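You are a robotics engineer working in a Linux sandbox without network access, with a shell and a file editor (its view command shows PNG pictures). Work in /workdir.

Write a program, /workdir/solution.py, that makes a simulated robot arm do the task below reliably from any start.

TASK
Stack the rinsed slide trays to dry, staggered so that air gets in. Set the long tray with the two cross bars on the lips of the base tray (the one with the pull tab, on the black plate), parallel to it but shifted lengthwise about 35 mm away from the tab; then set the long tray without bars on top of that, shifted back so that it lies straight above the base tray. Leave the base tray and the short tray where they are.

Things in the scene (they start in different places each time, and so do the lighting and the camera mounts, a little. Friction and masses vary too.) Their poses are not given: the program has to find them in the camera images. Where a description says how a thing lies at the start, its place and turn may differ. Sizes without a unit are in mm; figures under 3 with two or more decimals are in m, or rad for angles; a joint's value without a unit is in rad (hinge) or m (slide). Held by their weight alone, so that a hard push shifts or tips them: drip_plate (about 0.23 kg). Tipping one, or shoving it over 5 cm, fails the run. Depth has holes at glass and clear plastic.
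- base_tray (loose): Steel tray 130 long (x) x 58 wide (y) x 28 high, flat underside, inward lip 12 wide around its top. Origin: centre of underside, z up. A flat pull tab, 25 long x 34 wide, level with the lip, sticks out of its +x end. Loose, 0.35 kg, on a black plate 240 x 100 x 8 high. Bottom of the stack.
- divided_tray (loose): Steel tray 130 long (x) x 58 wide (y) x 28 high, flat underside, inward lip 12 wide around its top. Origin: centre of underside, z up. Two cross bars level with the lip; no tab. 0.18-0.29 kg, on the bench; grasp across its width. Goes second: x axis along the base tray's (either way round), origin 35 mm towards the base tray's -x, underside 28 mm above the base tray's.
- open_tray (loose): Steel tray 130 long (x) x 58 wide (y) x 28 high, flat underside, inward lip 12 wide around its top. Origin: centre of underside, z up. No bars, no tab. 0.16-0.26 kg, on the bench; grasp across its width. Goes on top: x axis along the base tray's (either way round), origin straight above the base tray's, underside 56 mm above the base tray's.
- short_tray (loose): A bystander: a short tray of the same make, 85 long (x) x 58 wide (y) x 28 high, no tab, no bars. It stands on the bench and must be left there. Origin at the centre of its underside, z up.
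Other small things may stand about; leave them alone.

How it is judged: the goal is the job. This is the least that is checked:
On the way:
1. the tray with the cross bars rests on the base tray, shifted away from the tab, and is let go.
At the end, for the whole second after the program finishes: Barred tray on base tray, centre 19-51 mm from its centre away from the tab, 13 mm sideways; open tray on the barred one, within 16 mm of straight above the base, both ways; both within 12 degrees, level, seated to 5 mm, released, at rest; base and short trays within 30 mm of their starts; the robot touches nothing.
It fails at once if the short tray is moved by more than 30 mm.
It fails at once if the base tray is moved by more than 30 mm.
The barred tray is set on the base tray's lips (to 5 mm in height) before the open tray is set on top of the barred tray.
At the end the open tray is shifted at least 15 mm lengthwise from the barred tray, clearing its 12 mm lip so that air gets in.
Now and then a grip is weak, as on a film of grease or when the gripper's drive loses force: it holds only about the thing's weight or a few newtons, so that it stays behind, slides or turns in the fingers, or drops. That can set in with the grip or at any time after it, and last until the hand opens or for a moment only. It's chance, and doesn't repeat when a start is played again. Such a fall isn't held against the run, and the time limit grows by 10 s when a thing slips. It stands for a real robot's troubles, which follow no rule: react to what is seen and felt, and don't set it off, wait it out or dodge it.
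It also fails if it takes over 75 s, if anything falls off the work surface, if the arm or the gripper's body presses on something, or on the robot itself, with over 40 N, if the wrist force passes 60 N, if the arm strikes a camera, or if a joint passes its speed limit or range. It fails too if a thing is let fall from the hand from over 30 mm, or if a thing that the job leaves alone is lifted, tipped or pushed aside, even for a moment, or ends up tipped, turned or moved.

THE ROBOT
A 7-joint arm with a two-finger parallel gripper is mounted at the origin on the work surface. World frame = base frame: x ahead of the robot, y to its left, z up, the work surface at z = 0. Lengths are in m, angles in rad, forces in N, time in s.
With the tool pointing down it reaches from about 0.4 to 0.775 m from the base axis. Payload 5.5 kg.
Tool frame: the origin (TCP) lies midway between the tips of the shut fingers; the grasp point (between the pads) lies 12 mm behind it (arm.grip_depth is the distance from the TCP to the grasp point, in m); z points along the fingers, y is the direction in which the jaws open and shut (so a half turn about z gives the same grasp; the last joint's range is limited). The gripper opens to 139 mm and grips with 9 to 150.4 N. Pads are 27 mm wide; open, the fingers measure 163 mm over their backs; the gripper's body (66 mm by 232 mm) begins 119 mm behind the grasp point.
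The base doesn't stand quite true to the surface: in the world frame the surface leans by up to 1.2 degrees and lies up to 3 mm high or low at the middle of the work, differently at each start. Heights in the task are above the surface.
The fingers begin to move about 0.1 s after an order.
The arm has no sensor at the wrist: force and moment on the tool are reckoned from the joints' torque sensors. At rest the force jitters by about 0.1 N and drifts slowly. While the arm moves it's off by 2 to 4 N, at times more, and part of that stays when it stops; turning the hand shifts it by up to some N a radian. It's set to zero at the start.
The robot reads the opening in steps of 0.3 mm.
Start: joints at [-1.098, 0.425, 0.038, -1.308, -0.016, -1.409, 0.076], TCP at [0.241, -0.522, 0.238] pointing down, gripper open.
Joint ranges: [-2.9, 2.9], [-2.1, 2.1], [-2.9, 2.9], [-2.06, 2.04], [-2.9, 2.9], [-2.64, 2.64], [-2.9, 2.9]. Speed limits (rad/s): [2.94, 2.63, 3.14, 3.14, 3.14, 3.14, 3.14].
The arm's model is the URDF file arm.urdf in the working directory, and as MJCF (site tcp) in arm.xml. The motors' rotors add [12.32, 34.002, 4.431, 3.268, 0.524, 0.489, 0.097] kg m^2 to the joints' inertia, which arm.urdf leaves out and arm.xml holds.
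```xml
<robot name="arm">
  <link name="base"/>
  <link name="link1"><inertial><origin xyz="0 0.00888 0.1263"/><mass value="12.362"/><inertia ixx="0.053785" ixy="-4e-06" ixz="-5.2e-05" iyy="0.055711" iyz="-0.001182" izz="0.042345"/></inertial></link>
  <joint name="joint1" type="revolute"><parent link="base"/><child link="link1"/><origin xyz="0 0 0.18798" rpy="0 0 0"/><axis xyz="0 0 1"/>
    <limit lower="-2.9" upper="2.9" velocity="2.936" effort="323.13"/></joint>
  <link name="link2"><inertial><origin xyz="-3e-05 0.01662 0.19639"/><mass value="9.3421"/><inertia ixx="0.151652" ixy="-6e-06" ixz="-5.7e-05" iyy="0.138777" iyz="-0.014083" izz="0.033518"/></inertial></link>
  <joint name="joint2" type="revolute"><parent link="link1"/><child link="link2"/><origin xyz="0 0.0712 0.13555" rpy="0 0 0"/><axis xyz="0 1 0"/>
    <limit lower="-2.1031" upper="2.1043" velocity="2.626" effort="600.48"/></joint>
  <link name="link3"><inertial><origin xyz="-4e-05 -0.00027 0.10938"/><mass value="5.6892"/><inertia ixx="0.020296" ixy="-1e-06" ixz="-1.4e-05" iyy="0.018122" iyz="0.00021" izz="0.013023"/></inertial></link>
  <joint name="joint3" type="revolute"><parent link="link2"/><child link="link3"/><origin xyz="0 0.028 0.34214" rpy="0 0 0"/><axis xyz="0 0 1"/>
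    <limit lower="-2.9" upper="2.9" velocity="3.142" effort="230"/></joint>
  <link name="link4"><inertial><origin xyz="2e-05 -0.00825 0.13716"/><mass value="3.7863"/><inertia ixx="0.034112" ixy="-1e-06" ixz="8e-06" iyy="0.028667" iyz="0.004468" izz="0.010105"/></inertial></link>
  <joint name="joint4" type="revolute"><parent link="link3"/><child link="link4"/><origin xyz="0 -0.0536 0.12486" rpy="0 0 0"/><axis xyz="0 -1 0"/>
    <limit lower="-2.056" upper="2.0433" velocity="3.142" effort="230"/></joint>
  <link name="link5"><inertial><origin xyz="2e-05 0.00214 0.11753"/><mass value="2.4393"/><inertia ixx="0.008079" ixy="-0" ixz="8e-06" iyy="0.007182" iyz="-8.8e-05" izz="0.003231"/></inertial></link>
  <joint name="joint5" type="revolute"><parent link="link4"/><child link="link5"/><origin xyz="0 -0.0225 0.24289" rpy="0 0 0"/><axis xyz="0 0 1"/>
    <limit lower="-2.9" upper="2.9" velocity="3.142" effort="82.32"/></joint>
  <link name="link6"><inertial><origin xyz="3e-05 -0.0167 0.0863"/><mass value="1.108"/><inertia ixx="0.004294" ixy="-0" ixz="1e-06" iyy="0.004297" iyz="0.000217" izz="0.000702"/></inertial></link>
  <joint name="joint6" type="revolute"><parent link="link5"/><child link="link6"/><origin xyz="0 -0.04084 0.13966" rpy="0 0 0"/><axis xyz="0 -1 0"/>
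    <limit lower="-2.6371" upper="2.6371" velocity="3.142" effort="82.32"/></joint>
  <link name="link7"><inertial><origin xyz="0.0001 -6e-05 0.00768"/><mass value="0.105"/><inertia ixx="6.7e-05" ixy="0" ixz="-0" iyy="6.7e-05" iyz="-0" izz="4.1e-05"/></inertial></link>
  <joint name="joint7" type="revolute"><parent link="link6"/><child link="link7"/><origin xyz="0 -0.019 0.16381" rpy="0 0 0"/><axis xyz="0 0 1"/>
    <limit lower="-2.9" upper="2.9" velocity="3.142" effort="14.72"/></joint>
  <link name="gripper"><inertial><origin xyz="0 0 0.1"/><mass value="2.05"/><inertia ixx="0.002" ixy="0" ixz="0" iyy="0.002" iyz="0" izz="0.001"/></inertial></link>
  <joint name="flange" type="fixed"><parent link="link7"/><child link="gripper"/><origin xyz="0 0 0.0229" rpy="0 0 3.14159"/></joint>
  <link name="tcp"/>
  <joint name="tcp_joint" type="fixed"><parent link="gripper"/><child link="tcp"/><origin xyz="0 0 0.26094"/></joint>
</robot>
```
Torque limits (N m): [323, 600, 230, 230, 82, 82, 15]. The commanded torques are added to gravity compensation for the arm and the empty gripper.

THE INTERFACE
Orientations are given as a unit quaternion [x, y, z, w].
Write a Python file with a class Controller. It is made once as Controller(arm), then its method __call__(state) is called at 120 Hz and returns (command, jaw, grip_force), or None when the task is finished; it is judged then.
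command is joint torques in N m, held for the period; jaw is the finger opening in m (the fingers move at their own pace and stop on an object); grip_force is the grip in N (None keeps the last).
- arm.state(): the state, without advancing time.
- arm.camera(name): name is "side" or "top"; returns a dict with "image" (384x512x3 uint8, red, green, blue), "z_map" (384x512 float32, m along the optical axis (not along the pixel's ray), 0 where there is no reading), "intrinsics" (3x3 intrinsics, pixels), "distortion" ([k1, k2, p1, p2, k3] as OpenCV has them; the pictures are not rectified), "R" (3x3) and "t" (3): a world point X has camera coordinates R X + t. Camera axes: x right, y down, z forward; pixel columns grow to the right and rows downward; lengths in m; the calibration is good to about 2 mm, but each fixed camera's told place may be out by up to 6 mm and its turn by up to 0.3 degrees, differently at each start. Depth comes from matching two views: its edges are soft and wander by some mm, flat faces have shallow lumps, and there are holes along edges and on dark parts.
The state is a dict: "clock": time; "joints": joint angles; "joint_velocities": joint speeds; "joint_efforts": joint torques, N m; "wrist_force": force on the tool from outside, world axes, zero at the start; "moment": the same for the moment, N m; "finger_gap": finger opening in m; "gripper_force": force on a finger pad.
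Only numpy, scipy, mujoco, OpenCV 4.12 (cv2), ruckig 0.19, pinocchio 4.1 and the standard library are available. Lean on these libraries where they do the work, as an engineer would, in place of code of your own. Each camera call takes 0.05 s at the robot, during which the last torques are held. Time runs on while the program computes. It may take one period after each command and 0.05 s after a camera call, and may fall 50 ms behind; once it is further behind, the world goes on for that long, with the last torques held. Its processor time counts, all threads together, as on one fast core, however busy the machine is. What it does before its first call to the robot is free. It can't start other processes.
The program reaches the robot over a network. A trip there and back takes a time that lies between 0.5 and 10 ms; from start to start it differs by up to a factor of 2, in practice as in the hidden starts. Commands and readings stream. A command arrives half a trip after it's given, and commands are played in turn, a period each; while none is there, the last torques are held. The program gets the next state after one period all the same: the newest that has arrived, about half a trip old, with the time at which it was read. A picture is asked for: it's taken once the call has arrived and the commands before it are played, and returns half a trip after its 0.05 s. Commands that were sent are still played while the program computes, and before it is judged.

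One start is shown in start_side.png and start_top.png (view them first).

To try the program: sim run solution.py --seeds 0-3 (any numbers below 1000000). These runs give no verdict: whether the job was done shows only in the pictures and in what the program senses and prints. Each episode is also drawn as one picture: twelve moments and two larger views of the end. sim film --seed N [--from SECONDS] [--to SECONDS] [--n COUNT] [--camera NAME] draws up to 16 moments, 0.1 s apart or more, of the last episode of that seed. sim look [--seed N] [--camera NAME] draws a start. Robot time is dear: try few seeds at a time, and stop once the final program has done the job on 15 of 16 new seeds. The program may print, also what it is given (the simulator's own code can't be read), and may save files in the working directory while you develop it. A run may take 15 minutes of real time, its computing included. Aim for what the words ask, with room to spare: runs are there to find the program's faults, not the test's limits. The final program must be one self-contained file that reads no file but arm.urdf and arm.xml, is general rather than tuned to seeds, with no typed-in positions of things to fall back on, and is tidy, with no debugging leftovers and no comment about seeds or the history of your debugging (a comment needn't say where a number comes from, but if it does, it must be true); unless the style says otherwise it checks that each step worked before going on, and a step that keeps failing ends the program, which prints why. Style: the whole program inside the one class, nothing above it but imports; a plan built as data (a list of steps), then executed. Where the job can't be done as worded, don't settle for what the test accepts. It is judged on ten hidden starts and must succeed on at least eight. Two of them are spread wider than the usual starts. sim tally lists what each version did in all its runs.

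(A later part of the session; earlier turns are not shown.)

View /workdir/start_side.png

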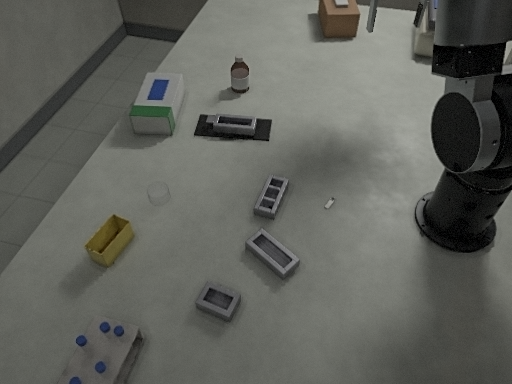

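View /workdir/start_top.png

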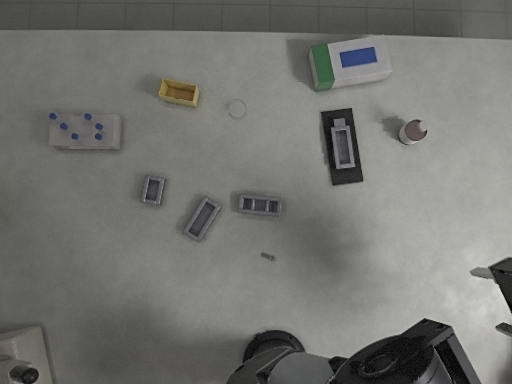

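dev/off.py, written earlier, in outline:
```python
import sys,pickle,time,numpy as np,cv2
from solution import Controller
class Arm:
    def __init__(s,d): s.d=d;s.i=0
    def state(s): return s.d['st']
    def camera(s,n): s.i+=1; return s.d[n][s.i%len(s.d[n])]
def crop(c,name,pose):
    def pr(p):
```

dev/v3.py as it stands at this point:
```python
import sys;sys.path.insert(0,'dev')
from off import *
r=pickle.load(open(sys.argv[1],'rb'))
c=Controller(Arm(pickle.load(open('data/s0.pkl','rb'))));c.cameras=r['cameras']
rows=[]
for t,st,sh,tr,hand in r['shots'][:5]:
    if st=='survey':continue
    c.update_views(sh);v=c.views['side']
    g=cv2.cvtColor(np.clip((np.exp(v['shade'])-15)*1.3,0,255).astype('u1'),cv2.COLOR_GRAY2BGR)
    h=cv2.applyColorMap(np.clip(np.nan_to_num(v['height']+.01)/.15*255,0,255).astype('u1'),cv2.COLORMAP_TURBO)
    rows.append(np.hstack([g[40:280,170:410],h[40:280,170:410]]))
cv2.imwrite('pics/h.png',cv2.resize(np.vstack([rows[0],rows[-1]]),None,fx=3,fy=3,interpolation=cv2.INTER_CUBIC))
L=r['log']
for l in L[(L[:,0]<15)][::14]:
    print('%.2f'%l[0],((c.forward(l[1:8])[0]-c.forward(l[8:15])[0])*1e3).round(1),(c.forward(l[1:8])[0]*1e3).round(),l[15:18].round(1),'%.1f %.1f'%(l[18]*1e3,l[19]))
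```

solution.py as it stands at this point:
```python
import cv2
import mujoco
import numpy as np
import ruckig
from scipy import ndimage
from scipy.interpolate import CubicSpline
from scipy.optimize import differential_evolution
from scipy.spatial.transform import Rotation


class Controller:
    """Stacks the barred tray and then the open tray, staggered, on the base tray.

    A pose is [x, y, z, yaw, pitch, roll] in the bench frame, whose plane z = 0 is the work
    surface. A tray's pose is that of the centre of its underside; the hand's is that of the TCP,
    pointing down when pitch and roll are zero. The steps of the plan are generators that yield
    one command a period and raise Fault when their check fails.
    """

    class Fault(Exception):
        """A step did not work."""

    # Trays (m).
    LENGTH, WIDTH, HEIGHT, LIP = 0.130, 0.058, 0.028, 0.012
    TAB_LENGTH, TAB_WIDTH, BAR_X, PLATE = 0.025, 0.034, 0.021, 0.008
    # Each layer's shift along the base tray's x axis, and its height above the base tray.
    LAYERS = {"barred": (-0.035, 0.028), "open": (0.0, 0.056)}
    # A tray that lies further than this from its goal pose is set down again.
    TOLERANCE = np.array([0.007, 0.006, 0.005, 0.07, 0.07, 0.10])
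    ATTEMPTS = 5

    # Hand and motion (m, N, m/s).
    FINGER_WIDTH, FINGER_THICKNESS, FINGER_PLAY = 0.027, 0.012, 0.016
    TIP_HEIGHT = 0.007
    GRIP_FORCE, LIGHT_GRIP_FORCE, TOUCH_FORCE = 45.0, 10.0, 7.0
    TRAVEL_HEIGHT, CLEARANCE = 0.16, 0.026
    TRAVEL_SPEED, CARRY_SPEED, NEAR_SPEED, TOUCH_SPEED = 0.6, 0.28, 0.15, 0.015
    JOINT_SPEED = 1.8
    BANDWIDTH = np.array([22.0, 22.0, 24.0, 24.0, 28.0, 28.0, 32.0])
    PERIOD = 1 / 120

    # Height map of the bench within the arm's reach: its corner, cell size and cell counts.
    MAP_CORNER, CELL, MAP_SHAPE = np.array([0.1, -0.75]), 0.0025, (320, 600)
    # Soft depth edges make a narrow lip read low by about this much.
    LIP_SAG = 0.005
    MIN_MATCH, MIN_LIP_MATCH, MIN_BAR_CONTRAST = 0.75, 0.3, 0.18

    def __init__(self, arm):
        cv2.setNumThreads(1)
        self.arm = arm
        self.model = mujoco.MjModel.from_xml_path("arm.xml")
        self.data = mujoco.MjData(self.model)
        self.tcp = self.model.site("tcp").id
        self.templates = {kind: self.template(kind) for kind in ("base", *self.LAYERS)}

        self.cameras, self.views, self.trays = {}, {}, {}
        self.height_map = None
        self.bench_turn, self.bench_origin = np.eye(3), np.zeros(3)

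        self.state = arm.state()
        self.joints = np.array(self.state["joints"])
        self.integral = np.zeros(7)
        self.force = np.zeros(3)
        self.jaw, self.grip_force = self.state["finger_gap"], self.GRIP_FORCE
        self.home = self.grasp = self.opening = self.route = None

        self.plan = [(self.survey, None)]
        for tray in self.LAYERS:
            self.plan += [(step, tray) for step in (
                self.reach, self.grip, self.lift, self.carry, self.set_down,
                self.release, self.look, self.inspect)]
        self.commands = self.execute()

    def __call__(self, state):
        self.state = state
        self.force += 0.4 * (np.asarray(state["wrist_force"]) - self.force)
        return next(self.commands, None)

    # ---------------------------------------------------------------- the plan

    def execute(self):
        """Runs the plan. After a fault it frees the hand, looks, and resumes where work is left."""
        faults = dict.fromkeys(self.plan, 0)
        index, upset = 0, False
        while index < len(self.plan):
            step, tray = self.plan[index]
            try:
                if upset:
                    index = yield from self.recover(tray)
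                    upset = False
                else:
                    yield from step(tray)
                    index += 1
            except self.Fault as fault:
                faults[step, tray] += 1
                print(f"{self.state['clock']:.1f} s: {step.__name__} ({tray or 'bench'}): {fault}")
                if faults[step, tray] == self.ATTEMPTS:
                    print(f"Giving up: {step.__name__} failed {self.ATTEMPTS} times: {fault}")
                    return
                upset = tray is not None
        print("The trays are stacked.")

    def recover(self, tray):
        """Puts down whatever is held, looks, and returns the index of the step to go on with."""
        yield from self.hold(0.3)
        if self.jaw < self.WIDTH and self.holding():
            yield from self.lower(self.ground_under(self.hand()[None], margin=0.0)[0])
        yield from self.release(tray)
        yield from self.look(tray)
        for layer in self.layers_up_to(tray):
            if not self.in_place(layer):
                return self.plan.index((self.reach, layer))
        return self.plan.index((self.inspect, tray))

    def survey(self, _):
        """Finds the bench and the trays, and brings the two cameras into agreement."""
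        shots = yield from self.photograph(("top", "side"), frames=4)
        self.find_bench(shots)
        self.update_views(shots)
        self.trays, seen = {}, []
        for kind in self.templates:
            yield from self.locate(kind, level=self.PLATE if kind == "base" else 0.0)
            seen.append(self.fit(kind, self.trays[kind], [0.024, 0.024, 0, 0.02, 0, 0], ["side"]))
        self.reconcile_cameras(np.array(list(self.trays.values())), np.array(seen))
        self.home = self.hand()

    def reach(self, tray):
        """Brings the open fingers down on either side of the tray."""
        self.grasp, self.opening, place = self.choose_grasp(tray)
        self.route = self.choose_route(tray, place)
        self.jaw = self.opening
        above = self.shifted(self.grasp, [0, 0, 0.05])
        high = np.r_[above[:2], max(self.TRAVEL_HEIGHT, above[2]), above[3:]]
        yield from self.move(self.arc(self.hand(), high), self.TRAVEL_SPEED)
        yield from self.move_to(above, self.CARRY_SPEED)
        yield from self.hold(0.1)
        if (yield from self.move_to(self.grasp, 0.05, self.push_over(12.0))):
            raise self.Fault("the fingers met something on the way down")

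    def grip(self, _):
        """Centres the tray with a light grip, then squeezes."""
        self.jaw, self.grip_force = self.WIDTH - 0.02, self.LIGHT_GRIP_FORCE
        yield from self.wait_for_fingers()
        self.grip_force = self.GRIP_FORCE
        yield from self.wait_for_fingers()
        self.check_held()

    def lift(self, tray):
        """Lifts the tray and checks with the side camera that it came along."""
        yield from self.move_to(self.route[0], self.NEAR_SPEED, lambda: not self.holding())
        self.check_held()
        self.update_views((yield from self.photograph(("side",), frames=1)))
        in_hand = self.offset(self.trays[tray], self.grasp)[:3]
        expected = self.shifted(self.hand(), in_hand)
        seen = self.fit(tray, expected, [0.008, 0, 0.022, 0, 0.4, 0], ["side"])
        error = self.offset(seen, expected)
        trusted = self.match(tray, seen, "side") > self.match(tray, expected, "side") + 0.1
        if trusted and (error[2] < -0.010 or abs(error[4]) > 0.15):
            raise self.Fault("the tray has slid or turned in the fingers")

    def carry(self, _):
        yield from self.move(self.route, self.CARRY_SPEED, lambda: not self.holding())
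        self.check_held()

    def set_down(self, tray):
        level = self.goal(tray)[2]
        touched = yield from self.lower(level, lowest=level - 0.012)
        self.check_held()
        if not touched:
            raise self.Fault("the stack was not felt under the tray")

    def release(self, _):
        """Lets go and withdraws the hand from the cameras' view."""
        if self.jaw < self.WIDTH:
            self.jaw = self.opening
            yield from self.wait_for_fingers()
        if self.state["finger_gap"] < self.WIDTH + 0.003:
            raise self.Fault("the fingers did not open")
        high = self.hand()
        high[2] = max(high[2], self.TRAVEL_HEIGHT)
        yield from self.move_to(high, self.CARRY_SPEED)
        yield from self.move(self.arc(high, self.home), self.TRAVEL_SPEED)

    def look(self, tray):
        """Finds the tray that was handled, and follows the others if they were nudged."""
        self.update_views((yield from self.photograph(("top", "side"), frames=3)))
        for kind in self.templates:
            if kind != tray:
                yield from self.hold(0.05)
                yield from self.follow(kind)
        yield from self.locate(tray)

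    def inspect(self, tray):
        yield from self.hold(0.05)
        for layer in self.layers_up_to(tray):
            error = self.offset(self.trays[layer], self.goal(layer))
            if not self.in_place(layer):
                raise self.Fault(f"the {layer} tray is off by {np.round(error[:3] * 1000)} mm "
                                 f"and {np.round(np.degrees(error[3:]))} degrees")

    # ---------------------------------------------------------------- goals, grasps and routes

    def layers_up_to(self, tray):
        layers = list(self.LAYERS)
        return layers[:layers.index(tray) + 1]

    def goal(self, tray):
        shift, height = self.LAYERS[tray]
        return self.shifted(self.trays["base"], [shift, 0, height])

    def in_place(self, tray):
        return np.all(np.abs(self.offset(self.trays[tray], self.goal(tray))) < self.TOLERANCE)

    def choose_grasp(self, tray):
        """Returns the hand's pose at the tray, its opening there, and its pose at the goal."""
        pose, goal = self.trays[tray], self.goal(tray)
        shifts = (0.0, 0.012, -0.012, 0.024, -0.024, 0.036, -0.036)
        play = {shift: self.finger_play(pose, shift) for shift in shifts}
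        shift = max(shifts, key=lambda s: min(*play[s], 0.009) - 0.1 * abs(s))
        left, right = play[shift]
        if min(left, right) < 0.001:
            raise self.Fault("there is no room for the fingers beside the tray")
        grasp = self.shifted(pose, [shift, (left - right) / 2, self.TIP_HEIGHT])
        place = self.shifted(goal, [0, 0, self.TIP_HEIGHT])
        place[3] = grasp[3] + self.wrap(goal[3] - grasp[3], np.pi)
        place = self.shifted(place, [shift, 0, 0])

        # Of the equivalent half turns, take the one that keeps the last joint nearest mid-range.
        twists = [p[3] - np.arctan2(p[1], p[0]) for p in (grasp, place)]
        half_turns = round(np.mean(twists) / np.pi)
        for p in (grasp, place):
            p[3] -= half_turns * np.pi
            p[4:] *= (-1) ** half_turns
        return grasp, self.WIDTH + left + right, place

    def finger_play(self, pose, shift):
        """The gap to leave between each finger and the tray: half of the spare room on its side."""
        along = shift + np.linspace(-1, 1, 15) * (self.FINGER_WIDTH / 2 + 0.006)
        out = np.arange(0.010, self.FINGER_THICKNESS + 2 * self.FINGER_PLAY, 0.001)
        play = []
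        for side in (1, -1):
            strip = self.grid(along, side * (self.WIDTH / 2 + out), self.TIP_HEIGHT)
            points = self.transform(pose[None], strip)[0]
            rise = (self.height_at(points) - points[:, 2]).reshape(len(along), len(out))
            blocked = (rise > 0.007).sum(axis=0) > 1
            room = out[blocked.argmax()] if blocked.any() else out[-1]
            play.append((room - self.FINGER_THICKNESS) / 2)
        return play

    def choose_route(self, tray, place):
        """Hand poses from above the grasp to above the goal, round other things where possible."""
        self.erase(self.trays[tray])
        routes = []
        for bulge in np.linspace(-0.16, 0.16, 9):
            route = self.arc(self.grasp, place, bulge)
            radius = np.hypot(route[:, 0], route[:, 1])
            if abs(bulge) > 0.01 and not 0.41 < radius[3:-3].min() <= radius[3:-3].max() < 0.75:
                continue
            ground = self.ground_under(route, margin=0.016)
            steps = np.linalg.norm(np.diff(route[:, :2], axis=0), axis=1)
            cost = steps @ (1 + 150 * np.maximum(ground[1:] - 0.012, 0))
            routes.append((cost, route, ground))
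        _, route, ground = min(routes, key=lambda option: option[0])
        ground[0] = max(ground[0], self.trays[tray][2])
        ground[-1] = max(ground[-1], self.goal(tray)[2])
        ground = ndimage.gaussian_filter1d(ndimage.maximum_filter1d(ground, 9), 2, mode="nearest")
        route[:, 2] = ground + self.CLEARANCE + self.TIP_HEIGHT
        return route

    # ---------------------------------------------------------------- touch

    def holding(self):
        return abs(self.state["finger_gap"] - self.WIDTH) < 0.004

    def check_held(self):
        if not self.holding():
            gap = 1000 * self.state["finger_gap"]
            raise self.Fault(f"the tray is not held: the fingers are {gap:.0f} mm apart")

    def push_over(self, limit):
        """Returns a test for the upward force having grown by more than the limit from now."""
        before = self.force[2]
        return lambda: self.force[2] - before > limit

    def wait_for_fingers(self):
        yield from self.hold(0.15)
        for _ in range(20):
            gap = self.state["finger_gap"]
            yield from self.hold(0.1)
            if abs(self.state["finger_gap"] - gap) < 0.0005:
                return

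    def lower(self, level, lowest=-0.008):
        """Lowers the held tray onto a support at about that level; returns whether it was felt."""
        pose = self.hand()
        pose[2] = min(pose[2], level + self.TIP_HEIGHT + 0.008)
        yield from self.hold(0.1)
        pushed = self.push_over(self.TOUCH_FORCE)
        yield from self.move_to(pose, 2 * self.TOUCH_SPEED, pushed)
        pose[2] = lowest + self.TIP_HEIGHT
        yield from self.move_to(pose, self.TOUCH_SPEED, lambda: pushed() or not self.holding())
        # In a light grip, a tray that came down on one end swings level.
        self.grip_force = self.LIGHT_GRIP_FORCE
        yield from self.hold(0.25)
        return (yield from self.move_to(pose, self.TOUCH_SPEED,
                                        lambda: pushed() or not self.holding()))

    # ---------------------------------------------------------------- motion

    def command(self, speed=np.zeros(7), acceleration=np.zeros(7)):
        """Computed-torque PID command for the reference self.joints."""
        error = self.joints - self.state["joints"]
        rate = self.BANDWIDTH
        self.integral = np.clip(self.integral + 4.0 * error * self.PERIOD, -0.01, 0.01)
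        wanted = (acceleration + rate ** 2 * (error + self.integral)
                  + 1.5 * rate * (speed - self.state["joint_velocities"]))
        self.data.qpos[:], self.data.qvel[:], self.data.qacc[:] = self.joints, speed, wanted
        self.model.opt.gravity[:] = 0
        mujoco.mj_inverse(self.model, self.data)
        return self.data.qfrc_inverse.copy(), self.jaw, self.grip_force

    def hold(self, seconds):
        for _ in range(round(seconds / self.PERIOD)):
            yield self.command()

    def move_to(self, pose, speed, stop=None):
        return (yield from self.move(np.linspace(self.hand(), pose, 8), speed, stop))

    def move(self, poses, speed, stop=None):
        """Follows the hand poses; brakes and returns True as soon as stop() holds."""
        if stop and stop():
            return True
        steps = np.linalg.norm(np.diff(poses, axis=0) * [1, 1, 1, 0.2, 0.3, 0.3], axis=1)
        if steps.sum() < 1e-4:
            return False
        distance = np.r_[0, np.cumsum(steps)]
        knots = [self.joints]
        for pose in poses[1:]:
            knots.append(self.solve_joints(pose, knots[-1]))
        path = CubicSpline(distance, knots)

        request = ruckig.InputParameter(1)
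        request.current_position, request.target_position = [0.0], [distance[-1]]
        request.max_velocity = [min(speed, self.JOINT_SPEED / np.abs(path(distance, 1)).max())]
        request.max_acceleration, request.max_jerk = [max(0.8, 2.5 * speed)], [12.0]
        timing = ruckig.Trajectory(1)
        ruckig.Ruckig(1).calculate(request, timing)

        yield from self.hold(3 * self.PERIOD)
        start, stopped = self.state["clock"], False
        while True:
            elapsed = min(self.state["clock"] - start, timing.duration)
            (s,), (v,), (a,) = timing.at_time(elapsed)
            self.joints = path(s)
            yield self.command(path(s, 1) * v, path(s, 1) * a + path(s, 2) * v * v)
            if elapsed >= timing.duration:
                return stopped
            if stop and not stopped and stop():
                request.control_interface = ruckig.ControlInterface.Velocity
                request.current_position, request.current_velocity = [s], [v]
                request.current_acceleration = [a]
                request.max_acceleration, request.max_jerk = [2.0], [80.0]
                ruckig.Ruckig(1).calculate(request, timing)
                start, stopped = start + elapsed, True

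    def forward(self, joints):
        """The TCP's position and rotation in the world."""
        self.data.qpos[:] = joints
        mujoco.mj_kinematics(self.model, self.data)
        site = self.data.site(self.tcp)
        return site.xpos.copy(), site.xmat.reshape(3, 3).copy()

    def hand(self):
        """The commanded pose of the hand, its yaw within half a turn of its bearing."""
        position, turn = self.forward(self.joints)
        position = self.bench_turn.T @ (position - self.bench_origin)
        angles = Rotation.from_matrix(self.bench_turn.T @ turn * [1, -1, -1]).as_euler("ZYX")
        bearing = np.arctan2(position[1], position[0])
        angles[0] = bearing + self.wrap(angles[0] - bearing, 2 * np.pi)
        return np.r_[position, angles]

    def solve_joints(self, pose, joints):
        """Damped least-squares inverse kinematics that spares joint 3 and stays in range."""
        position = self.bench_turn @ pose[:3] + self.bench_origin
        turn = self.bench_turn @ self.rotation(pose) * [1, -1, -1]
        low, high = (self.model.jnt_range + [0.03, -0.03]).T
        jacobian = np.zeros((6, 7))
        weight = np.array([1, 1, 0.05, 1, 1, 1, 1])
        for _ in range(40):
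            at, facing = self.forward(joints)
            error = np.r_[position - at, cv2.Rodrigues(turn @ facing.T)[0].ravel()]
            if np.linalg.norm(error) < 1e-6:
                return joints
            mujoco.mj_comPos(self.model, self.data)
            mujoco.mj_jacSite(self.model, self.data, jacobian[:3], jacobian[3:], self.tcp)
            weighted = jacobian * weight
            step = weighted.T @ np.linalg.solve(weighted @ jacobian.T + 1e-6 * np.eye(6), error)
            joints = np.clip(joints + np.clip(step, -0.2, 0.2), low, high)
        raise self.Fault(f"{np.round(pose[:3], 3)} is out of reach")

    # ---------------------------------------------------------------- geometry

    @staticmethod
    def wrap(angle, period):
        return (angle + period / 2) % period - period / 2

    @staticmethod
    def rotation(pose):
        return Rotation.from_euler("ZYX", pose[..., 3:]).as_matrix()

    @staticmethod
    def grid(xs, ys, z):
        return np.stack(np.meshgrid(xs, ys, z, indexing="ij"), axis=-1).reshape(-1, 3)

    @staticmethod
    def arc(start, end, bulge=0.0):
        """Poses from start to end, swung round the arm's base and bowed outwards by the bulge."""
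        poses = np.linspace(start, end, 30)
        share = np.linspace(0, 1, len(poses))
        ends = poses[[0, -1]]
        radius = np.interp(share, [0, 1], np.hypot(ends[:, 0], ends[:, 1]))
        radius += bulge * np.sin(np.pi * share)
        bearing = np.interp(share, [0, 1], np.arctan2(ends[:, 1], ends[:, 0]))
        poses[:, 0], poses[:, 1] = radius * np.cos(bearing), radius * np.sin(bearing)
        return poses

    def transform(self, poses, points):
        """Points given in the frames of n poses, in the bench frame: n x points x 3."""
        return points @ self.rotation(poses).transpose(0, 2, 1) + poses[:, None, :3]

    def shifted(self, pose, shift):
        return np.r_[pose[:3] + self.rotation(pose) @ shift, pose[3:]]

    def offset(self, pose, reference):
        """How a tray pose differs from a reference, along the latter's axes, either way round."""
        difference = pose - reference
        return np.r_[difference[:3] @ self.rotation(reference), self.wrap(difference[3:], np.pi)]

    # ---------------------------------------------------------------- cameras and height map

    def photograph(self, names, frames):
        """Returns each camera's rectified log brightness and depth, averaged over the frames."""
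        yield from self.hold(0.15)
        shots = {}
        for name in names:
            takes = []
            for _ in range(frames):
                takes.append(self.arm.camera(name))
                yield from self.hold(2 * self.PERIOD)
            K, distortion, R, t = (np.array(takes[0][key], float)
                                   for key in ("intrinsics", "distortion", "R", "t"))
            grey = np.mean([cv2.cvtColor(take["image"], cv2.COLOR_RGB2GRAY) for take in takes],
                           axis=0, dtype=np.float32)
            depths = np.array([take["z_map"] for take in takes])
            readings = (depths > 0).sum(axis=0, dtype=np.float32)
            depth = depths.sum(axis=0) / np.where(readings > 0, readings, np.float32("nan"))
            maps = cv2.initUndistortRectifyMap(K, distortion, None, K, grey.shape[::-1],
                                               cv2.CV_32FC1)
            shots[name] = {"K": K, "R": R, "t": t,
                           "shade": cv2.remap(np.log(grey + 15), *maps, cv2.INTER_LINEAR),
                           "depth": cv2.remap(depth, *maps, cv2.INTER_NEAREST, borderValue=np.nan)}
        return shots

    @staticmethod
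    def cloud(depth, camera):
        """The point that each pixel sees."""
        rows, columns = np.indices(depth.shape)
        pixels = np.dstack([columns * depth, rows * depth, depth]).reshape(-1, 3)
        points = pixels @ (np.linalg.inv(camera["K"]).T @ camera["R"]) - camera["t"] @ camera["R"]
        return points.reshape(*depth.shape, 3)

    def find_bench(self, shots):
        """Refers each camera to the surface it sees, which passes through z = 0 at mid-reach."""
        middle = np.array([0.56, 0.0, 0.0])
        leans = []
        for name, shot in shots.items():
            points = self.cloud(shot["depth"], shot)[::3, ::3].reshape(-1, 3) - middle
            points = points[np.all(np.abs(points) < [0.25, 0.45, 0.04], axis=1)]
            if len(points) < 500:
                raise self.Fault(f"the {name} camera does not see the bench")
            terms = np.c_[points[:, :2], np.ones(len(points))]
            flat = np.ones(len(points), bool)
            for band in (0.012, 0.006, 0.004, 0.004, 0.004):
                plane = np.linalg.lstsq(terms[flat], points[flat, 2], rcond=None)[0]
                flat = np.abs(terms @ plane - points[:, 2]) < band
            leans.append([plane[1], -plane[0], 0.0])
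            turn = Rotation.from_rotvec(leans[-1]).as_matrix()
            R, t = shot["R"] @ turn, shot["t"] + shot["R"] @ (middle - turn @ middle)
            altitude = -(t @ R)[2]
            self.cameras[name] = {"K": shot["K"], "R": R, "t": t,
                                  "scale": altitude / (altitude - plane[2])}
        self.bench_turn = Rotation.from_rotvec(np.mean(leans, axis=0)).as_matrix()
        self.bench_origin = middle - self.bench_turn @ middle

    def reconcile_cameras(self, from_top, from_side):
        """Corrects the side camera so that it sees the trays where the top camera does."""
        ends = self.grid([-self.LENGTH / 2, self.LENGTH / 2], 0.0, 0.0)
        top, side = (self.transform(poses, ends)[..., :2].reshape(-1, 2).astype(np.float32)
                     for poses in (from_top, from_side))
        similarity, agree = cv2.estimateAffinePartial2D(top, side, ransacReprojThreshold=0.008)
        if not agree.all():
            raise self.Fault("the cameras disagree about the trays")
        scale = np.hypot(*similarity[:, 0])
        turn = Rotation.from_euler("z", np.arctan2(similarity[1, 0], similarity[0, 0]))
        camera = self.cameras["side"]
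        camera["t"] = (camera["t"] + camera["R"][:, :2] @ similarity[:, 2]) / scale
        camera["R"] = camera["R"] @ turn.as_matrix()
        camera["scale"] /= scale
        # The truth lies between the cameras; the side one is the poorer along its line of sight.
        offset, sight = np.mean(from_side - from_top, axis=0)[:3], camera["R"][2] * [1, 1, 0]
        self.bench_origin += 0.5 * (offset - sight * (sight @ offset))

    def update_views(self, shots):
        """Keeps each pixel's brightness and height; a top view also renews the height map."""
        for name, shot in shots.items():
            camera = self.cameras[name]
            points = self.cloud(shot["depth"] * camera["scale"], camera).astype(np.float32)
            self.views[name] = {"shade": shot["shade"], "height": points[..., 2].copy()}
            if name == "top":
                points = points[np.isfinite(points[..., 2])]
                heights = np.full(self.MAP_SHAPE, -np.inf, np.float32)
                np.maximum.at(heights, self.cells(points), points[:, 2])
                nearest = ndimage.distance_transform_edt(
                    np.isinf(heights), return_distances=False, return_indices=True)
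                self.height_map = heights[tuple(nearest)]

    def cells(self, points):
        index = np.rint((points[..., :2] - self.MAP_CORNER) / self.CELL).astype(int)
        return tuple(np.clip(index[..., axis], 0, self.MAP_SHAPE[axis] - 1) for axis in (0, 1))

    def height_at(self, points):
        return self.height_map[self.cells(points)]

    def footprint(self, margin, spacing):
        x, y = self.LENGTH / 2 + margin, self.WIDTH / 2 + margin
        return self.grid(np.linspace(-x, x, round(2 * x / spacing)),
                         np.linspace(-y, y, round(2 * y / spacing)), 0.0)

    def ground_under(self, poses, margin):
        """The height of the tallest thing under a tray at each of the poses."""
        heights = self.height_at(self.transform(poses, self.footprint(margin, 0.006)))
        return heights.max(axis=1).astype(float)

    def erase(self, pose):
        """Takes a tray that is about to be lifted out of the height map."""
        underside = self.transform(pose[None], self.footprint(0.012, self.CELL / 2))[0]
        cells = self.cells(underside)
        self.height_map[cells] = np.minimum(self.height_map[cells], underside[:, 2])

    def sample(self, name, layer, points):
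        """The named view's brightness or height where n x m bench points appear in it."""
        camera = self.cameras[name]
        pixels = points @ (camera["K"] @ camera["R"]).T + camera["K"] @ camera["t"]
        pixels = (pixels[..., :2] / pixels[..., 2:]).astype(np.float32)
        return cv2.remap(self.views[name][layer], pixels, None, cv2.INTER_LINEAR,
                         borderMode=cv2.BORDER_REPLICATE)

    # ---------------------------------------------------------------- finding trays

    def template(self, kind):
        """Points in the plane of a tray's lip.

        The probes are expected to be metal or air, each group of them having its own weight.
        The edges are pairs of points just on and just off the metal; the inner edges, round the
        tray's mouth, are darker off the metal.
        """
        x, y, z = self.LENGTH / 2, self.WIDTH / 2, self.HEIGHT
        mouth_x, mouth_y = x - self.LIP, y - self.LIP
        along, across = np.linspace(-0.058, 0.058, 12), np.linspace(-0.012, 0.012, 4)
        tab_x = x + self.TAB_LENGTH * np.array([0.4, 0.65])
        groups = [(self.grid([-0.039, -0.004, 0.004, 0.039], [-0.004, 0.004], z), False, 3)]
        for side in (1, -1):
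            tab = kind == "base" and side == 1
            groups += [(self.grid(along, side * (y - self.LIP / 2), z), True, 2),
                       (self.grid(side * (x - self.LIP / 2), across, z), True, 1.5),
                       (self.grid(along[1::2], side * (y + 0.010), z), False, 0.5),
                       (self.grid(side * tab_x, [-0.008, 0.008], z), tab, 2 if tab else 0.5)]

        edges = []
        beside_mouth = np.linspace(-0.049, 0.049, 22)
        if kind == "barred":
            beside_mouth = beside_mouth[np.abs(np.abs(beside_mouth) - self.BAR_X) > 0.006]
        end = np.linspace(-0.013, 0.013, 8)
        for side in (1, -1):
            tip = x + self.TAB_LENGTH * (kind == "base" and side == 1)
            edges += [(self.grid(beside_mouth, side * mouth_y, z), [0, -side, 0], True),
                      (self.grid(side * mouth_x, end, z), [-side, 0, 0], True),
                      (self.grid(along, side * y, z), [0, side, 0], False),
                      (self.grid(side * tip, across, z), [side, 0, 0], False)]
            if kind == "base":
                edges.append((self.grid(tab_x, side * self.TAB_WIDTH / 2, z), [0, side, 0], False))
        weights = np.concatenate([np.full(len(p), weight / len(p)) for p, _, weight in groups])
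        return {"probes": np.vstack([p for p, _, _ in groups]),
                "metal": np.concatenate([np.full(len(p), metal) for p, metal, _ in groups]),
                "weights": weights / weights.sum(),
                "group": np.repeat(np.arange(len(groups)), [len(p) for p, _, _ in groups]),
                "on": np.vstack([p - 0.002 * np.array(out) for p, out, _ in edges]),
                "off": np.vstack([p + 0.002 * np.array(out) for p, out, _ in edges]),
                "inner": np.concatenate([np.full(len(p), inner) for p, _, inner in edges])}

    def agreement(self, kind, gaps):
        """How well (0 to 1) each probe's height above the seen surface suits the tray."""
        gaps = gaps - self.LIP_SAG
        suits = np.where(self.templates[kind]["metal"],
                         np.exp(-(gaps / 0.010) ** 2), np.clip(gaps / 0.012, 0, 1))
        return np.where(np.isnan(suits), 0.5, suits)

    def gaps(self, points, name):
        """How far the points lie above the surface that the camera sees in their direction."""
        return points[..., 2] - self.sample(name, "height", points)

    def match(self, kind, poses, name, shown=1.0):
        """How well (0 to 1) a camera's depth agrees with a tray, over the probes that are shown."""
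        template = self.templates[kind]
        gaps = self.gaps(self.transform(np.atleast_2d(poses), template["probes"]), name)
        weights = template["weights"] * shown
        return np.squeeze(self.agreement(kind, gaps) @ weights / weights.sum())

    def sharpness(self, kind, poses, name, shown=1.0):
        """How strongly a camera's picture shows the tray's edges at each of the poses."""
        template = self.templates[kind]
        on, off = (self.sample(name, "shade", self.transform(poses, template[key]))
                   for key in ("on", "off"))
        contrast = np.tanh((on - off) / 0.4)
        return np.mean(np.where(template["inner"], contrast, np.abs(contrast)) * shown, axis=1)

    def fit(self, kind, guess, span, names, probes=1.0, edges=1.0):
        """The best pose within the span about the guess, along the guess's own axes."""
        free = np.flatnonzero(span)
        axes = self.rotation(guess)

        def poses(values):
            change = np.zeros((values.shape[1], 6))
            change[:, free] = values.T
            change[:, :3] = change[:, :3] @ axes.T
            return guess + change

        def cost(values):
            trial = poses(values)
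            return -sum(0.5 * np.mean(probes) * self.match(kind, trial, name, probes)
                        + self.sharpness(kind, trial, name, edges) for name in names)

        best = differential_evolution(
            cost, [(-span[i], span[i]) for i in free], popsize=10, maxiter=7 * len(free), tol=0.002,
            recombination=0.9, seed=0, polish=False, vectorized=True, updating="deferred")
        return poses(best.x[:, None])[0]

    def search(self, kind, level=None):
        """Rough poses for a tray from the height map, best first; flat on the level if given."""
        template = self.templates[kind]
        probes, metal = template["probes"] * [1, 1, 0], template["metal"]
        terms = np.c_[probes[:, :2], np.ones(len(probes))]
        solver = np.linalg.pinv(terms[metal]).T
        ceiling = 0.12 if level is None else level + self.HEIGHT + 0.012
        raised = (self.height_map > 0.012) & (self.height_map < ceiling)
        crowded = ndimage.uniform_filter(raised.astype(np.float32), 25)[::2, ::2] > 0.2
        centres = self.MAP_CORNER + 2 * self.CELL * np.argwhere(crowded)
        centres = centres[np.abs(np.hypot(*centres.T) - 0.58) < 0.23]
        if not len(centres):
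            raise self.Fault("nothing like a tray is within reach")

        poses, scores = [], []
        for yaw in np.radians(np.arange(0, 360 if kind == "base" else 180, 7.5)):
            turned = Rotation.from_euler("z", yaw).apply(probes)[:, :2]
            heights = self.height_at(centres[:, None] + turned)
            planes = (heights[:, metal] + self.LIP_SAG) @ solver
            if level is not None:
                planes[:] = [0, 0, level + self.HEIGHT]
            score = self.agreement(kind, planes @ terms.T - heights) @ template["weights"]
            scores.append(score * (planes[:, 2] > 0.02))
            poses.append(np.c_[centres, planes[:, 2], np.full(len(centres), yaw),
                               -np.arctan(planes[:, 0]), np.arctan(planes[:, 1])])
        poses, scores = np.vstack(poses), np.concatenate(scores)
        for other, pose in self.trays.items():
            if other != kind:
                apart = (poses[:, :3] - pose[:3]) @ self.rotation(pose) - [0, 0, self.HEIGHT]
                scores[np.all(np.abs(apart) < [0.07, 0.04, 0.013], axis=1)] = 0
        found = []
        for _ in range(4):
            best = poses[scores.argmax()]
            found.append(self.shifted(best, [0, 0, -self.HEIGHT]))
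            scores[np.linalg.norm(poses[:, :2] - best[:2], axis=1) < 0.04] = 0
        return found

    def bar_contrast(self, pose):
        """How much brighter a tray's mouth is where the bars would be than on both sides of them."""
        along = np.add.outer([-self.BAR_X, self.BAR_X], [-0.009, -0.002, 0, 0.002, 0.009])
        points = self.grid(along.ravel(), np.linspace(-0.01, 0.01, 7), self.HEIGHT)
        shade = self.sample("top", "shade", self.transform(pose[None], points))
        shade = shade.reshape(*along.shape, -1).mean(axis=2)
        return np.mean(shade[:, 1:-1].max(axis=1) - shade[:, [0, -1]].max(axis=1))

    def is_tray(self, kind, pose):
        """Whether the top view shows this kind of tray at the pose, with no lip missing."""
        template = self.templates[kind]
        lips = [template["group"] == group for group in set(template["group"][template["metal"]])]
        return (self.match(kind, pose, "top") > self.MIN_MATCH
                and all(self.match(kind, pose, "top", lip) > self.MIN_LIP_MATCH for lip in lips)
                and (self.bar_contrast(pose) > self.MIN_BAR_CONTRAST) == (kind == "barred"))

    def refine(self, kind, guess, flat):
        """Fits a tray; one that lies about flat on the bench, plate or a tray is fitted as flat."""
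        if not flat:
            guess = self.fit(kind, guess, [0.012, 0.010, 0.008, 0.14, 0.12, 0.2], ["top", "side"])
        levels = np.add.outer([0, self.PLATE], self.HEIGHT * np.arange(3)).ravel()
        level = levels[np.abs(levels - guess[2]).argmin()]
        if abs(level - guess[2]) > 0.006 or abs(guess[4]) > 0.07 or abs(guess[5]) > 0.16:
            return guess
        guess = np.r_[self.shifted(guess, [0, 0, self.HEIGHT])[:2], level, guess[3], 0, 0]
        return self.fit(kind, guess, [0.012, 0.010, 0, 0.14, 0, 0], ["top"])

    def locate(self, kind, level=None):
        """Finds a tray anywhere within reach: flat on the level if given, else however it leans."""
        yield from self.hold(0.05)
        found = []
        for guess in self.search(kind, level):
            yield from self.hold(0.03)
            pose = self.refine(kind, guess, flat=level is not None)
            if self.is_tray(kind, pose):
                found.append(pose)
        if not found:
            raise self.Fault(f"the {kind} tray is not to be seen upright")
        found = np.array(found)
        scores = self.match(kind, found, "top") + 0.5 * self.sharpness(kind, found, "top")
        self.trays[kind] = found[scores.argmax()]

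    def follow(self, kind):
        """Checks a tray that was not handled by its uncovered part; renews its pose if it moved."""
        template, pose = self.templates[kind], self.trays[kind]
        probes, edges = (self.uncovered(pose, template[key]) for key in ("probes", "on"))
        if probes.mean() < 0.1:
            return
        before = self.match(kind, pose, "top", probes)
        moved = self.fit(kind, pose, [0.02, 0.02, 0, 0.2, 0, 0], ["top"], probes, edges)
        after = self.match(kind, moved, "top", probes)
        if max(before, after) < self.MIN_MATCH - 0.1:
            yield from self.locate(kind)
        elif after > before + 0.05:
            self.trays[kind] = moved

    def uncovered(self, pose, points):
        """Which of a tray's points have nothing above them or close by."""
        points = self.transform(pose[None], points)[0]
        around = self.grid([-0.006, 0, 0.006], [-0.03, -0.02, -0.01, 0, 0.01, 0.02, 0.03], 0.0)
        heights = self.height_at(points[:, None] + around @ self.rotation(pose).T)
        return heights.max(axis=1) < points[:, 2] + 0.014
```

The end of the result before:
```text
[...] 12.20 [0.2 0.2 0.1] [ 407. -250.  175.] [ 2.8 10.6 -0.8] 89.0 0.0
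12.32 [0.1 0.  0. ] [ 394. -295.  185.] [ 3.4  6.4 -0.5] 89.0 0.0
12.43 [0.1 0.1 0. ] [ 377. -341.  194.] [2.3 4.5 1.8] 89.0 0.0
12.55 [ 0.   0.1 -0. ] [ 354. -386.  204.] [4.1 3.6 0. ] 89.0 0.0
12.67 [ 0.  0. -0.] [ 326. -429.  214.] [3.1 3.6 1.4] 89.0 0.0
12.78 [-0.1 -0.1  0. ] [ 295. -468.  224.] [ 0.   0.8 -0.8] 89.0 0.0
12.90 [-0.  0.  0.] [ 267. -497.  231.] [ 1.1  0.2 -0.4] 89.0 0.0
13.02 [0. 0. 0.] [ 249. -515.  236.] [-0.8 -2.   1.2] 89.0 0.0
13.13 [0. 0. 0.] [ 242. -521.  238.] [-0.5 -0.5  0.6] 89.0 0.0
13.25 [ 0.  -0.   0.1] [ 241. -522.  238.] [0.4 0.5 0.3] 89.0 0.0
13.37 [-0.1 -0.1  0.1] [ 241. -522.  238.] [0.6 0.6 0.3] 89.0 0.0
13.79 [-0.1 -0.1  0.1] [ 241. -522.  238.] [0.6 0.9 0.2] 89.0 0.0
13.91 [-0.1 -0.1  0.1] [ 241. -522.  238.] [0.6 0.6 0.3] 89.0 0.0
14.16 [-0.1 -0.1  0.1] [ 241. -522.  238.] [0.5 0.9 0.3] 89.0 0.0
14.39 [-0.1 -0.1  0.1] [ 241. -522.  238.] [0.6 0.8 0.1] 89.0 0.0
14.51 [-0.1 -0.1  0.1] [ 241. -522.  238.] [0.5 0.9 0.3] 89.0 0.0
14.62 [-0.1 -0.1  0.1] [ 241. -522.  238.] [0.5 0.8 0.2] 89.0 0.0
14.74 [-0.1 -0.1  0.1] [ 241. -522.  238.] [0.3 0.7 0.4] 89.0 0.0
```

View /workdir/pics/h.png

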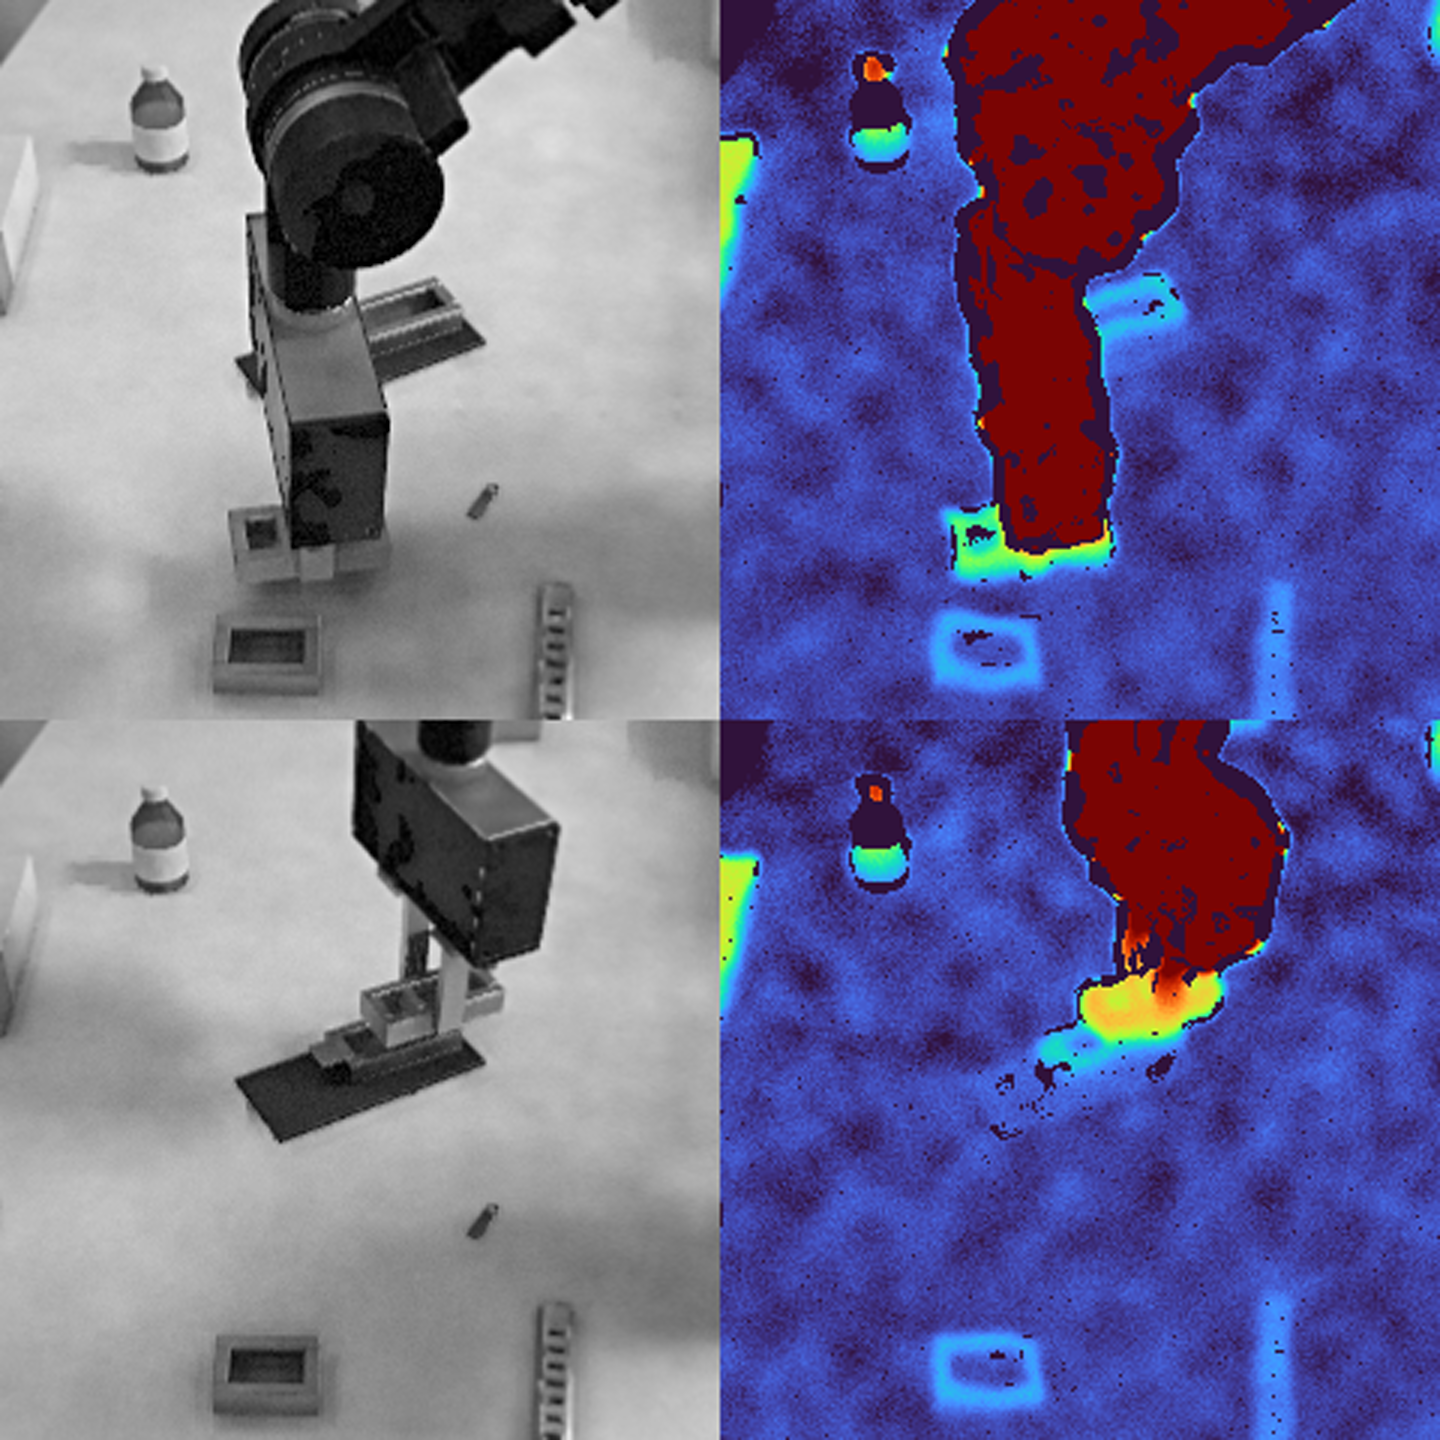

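```bash
cd /workdir; cat dev/hdr.py > dev/p3.py; cat >> dev/p3.py <<'E'
rep("0.027, 0.012, 0.016","0.027, 0.012, 0.020")
rep("    TRAVEL_SPEED, CARRY_SPEED, NEAR_SPEED, TOUCH_SPEED = 0.6, 0.28, 0.15, 0.015\n","    TRAVEL_SPEED, CARRY_SPEED, NEAR_SPEED = 0.7, 0.28, 0.15\n    FEEL_SPEED, TOUCH_SPEED = 0.025, 0.010\n")
rep("TOUCH_FORCE = 45.0, 10.0, 7.0","TOUCH_FORCE = 45.0, 10.0, 6.0")
rep("    # Soft depth","    # Where depth has a large hole, glass up to this height is taken to stand.\n    GLASS_HEIGHT = 0.12\n    # Soft depth")
rep("        self.height_map = None\n","        self.height_map = self.glass_map = None\n")
rep("        self.home = self.grasp = self.opening = self.route = None\n","        self.home = self.grasp = self.opening = self.route = self.set_down_at = None\n        self.calibrated = False\n")
rep("self.lift, self.carry, self.set_down,\n                self.release,","self.lift, self.carry, self.align,\n                self.set_down, self.release,")
rep('''            yield from self.lower(self.ground_under(self.hand()[None], margin=0.0)[0])
''','''            yield from self.put_down(tray)
''')
rep('''        above = self.shifted(self.grasp, [0, 0, 0.05])''','''        above = self.shifted(self.grasp, [0, 0, self.HEIGHT + 0.004])''')
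rep("self.move_to(self.grasp, 0.05, self.push_over(12.0))","self.move_to(self.grasp, self.FEEL_SPEED, self.push_over(9.0))")
between("    def lift(","    def release(",'''    def lift(self, tray):
        yield from self.move_to(self.route[0], self.NEAR_SPEED, self.grip_failing)
        yield from self.check_firm(tray)

    def carry(self, tray):
        """Carries the tray up to the stack, but not yet over it."""
        near = self.near_stack(self.route)
        approach = self.route[:near.argmax()]
        if len(approach) > 1:
            yield from self.move(approach, self.CARRY_SPEED, self.grip_failing)
            yield from self.check_firm(tray)

    def align(self, tray):
        """Moves over the stack and takes out the offset that the side camera sees there."""
        yield from self.move(self.route[self.progress():], self.CARRY_SPEED, self.empty_handed)
        self.check_held()
        seen, error = yield from self.see_held(tray)
        self.check_held()
        if seen is None or self.slipped(error):
            return
        if not self.calibrated:
            self.calibrate(self.route[-1], error[1])
        yield from self.move_to(self.shifted(self.route[-1], [-error[0], 0, 0]), self.NEAR_SPEED)

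    def set_down(self, tray):
        touched = yield from self.lower(self.goal(tray)[2])
        self.check_held()
        if not touched:
            raise self.Fault("the stack was not felt under the tray")
        self.set_down_at = self.hand()

''')
rep('''        yield from self.locate(tray)

    def inspect''','''        hand, self.set_down_at = self.set_down_at, None
        yield from self.locate(tray)
        if hand is not None:
            error = self.offset(self.trays[tray], hand)
            if abs(error[1]) < 0.016 and np.all(np.abs(error[3:]) < 0.05):
                self.calibrate(hand, error[1])
                self.calibrated = True

    def inspect''')
rep("        self.erase(self.trays[tray])\n",'''        # Neither the tray to be lifted nor the depth holes on the black plate are obstacles.
        self.erase(self.height_map, self.trays[tray], [0.012, 0.012])
        self.erase(self.glass_map, self.trays[tray], [0.02, 0.02])
        self.erase(self.glass_map, self.trays["base"], [0.12, 0.055])
''')
rep("self.ground_under(route, margin=0.016)","self.ground_under(route)")
rep('''        return route

''','''        return route

    def near_stack(self, poses):
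        """For each pose, whether a tray there would be over the stack or close to it."""
        base = self.trays["base"]
        points = (self.transform(poses, self.footprint([0.03, 0.03], 0.01)) - base[:3])
        points = np.abs(points @ self.rotation(base))
        return np.any((points[..., 0] < 0.1) & (points[..., 1] < self.WIDTH / 2), axis=1)

    def progress(self):
        """The index of the route's pose that the hand is nearest to."""
        return np.linalg.norm(self.route[:, :2] - self.hand()[:2], axis=1).argmin()

    def calibrate(self, hand, sideways):
        """Shifts the bench frame by how far off centre a tray between the fingers was seen."""
        self.bench_origin -= self.bench_turn @ self.rotation(hand)[:, 1] * sideways

''')
between("    # ---------------------------------------------------------------- touch","    def push_over",'''    # ---------------------------------------------------------------- the tray in the hand

    def empty_handed(self):
        return abs(self.state["finger_gap"] - self.WIDTH) > 0.004

    def grip_failing(self):
        return self.empty_handed() or self.state["gripper_force"] < self.LIGHT_GRIP_FORCE

    def check_held(self):
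        if self.empty_handed():
            gap = 1000 * self.state["finger_gap"]
            raise self.Fault(f"the tray is not held: the fingers are {gap:.0f} mm apart")

    def check_firm(self, tray):
        """Checks by feel and by sight that the tray sits in the fingers as it was gripped."""
        self.check_held()
        seen, error = yield from self.see_held(tray)
        self.check_held()
        if seen is not None and self.slipped(error):
            raise self.Fault("the tray has slid or turned in the fingers")

    @staticmethod
    def slipped(error):
        return error[2] < -0.009 or abs(error[4]) > 0.14

    def see_held(self, tray):
        """The held tray's pose and its offset from the expected one, or None if it is hidden."""
        self.update_views((yield from self.photograph(("side",), frames=2)))
        expected = self.shifted(self.hand(), self.offset(self.trays[tray], self.grasp)[:3] * [1, 0, 1])
        view = self.views["side"]
        hand = ndimage.binary_dilation(view["height"] > expected[2] + self.HEIGHT + 0.035, iterations=3)
        view["shade"] = np.where(hand, np.nan, view["shade"])
        view["height"][hand] = np.nan
        seen = self.fit(tray, expected, [0.016, 0.014, 0.02, 0, 0.5, 0], ["side"])
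        return seen, self.offset(seen, expected)

''')
rep("self.jaw < self.WIDTH and self.holding()","self.jaw < self.WIDTH and not self.empty_handed()")
between("    def lower(","    # ---------------------------------------------------------------- motion",'''    def lower(self, level):
        """Lowers the held tray onto a support at about that level; returns whether it was felt."""
        yield from self.hold(0.1)
        pushed = self.push_over(self.TOUCH_FORCE)

        def arrived():
            return pushed() or self.empty_handed()

        pose = self.hand()
        pose[2] = min(pose[2], level + self.TIP_HEIGHT + 0.005)
        yield from self.move_to(pose, self.FEEL_SPEED, arrived)
        pose[2] = level + self.TIP_HEIGHT - 0.012
        yield from self.move_to(pose, self.TOUCH_SPEED, arrived)
        # In a light grip, a tray that came down on one end swings level.
        self.grip_force = self.LIGHT_GRIP_FORCE
        yield from self.hold(0.25)
        return (yield from self.move_to(pose, self.TOUCH_SPEED, arrived))

    def put_down(self, tray):
        """Backs along the route to free bench, or to where the tray came from, and lowers it."""
        back = self.route[self.progress()::-1]
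        free = np.flatnonzero((self.ground_under(back) < 0.010) & ~self.near_stack(back))
        if len(free):
            back = back[:free[0] + 1]
        yield from self.move(back, self.NEAR_SPEED, self.empty_handed)
        yield from self.lower(0.0 if len(free) else self.trays[tray][2])

''')
rep("        contrast = np.tanh((on - off) / 0.4)","        contrast = np.nan_to_num(np.tanh((on - off) / 0.4), nan=0.2)")
between('''            if name == "top":\n                points = points[np.isf''',"    def cells(",'''            if name == "top":
                heights = self.highest(points[np.isfinite(shot["depth"])])
                nearest = ndimage.distance_transform_edt(
                    np.isinf(heights), return_distances=False, return_indices=True)
                self.height_map = heights[tuple(nearest)]
                self.map_glass(shot["depth"], camera)

    def map_glass(self, depth, camera):
        """Marks the places that the lines of sight through large depth holes pass over."""
        holes = ndimage.binary_opening(np.isnan(depth), np.ones((6, 6)))
        eye = -camera["t"] @ camera["R"]
        rays = self.cloud(np.ones(depth.shape), camera)[holes] - eye
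        points = np.vstack([eye + rays * (z - eye[2]) / rays[:, 2:]
                            for z in np.linspace(0, self.GLASS_HEIGHT, 7)])
        self.glass_map = np.isfinite(self.highest(points)) * self.GLASS_HEIGHT

    def highest(self, points):
        """The height of the highest point in each cell of the map."""
        heights = np.full(self.MAP_SHAPE, -np.inf, points.dtype)
        np.maximum.at(heights, self.cells(points), points[:, 2])
        return heights

''')
between("    def footprint(","    def sample(",'''    def footprint(self, margins, spacing):
        x, y = self.LENGTH / 2 + margins[0], self.WIDTH / 2 + margins[1]
        return self.grid(np.linspace(-x, x, round(2 * x / spacing)),
                         np.linspace(-y, y, round(2 * y / spacing)), 0.0)

    def ground_under(self, poses):
        """The height of the tallest thing under or close by a tray at each of the poses."""
        cells = self.cells(self.transform(poses, self.footprint([0.02, 0.026], 0.006)))
        return np.maximum(self.height_map[cells], self.glass_map[cells]).max(axis=1)

    def erase(self, heights, pose, margins):
        """Cuts a map down to a tray's underside, over its footprint and the margins."""
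        underside = self.transform(pose[None], self.footprint(margins, self.CELL / 2))[0]
        cells = self.cells(underside)
        heights[cells] = np.minimum(heights[cells], underside[:, 2])

''')
open('solution.py','w').write(s)
E
python3 dev/p3.py
cat > dev/v4.py <<'E'
import sys;sys.path.insert(0,'dev')
from off import *
r=pickle.load(open(sys.argv[1],'rb'))
c=Controller(Arm(pickle.load(open('data/s0.pkl','rb'))));c.cameras=r['cameras']
for t,st,sh,tr,hand in r['shots']:
    if st!='lift':continue
    c.update_views(sh);view=c.views['side'];e=c.shifted(hand,[0,0,-.007])
    from scipy import ndimage
    h=ndimage.binary_dilation(view["height"] > e[2] + .028 + 0.035, iterations=3)
    view["shade"] = np.where(h, np.nan, view["shade"]);view["height"][h] = np.nan
    for sp in([0.016, 0.014, 0.02, 0, 0.5, 0],[.016,.014,0,0,0,0]):
        t=time.process_time();p=c.fit('barred',e,sp,['side']);print(c.offset(p,e)*[1e3,1e3,1e3,57,57,57],c.match('barred',p,'side'),c.sharpness('barred',p[None],'side'),time.process_time()-t)
# reach
c=Controller(Arm(pickle.load(open('data/s0.pkl','rb'))))
for z in(.007,.04,.07,.1,.16,.24):
    ok=[]
    for rr in np.arange(.25,.95,.01):
        try:c.solve_joints(np.array([rr*np.cos(-1),rr*np.sin(-1),z,-1,0,0]),c.joints);ok.append(rr)
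        except c.Fault:pass
    print(z,min(ok),max(ok))
E
python3 dev/v4.py data/r_511891.pkl
```

```text
[ 0.807  3.674 -5.249  0.    -1.276  0.   ] 0.6324445005441618 [0.367] 0.081220858
[0.014 7.522 0.    0.    0.    0.   ] 0.6128570719415336 [0.363] 0.019089098999999887
[ 3.839 12.468  0.39   0.    -3.193  0.   ] 0.6912216892916856 [0.364] 0.0946276960000001
[-0.678  5.871  0.     0.     0.     0.   ] 0.6365167703317369 [0.366] 0.019009415999999835
[-0.035 12.498  0.846  0.    -2.075  0.   ] 0.720703460722263 [0.408] 0.09486555600000002
[-1.35   6.867 -0.     0.     0.     0.   ] 0.6781315271356935 [0.403] 0.0317105820000001
[ 1.521 11.932  1.076  0.    -2.598  0.   ] 0.6407525636681577 [0.4] 0.08318070300000002
[-1.108  7.957  0.     0.     0.     0.   ] 0.6369381659928981 [0.38] 0.03164228099999988
[-0.218  5.04  -2.738  0.    -1.114  0.   ] 0.649034549753333 [0.407] 0.0938398949999999
[0.653 6.96  0.    0.    0.    0.   ] 0.6487742059478196 [0.394] 0.03219582300000012
0.007 0.44000000000000017 0.8500000000000005
0.04 0.43000000000000016 0.8400000000000005
0.07 0.42000000000000015 0.8300000000000005
0.1 0.40000000000000013 0.8300000000000005
0.16 0.3600000000000001 0.8100000000000005
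0.24 0.28 0.7800000000000005
```

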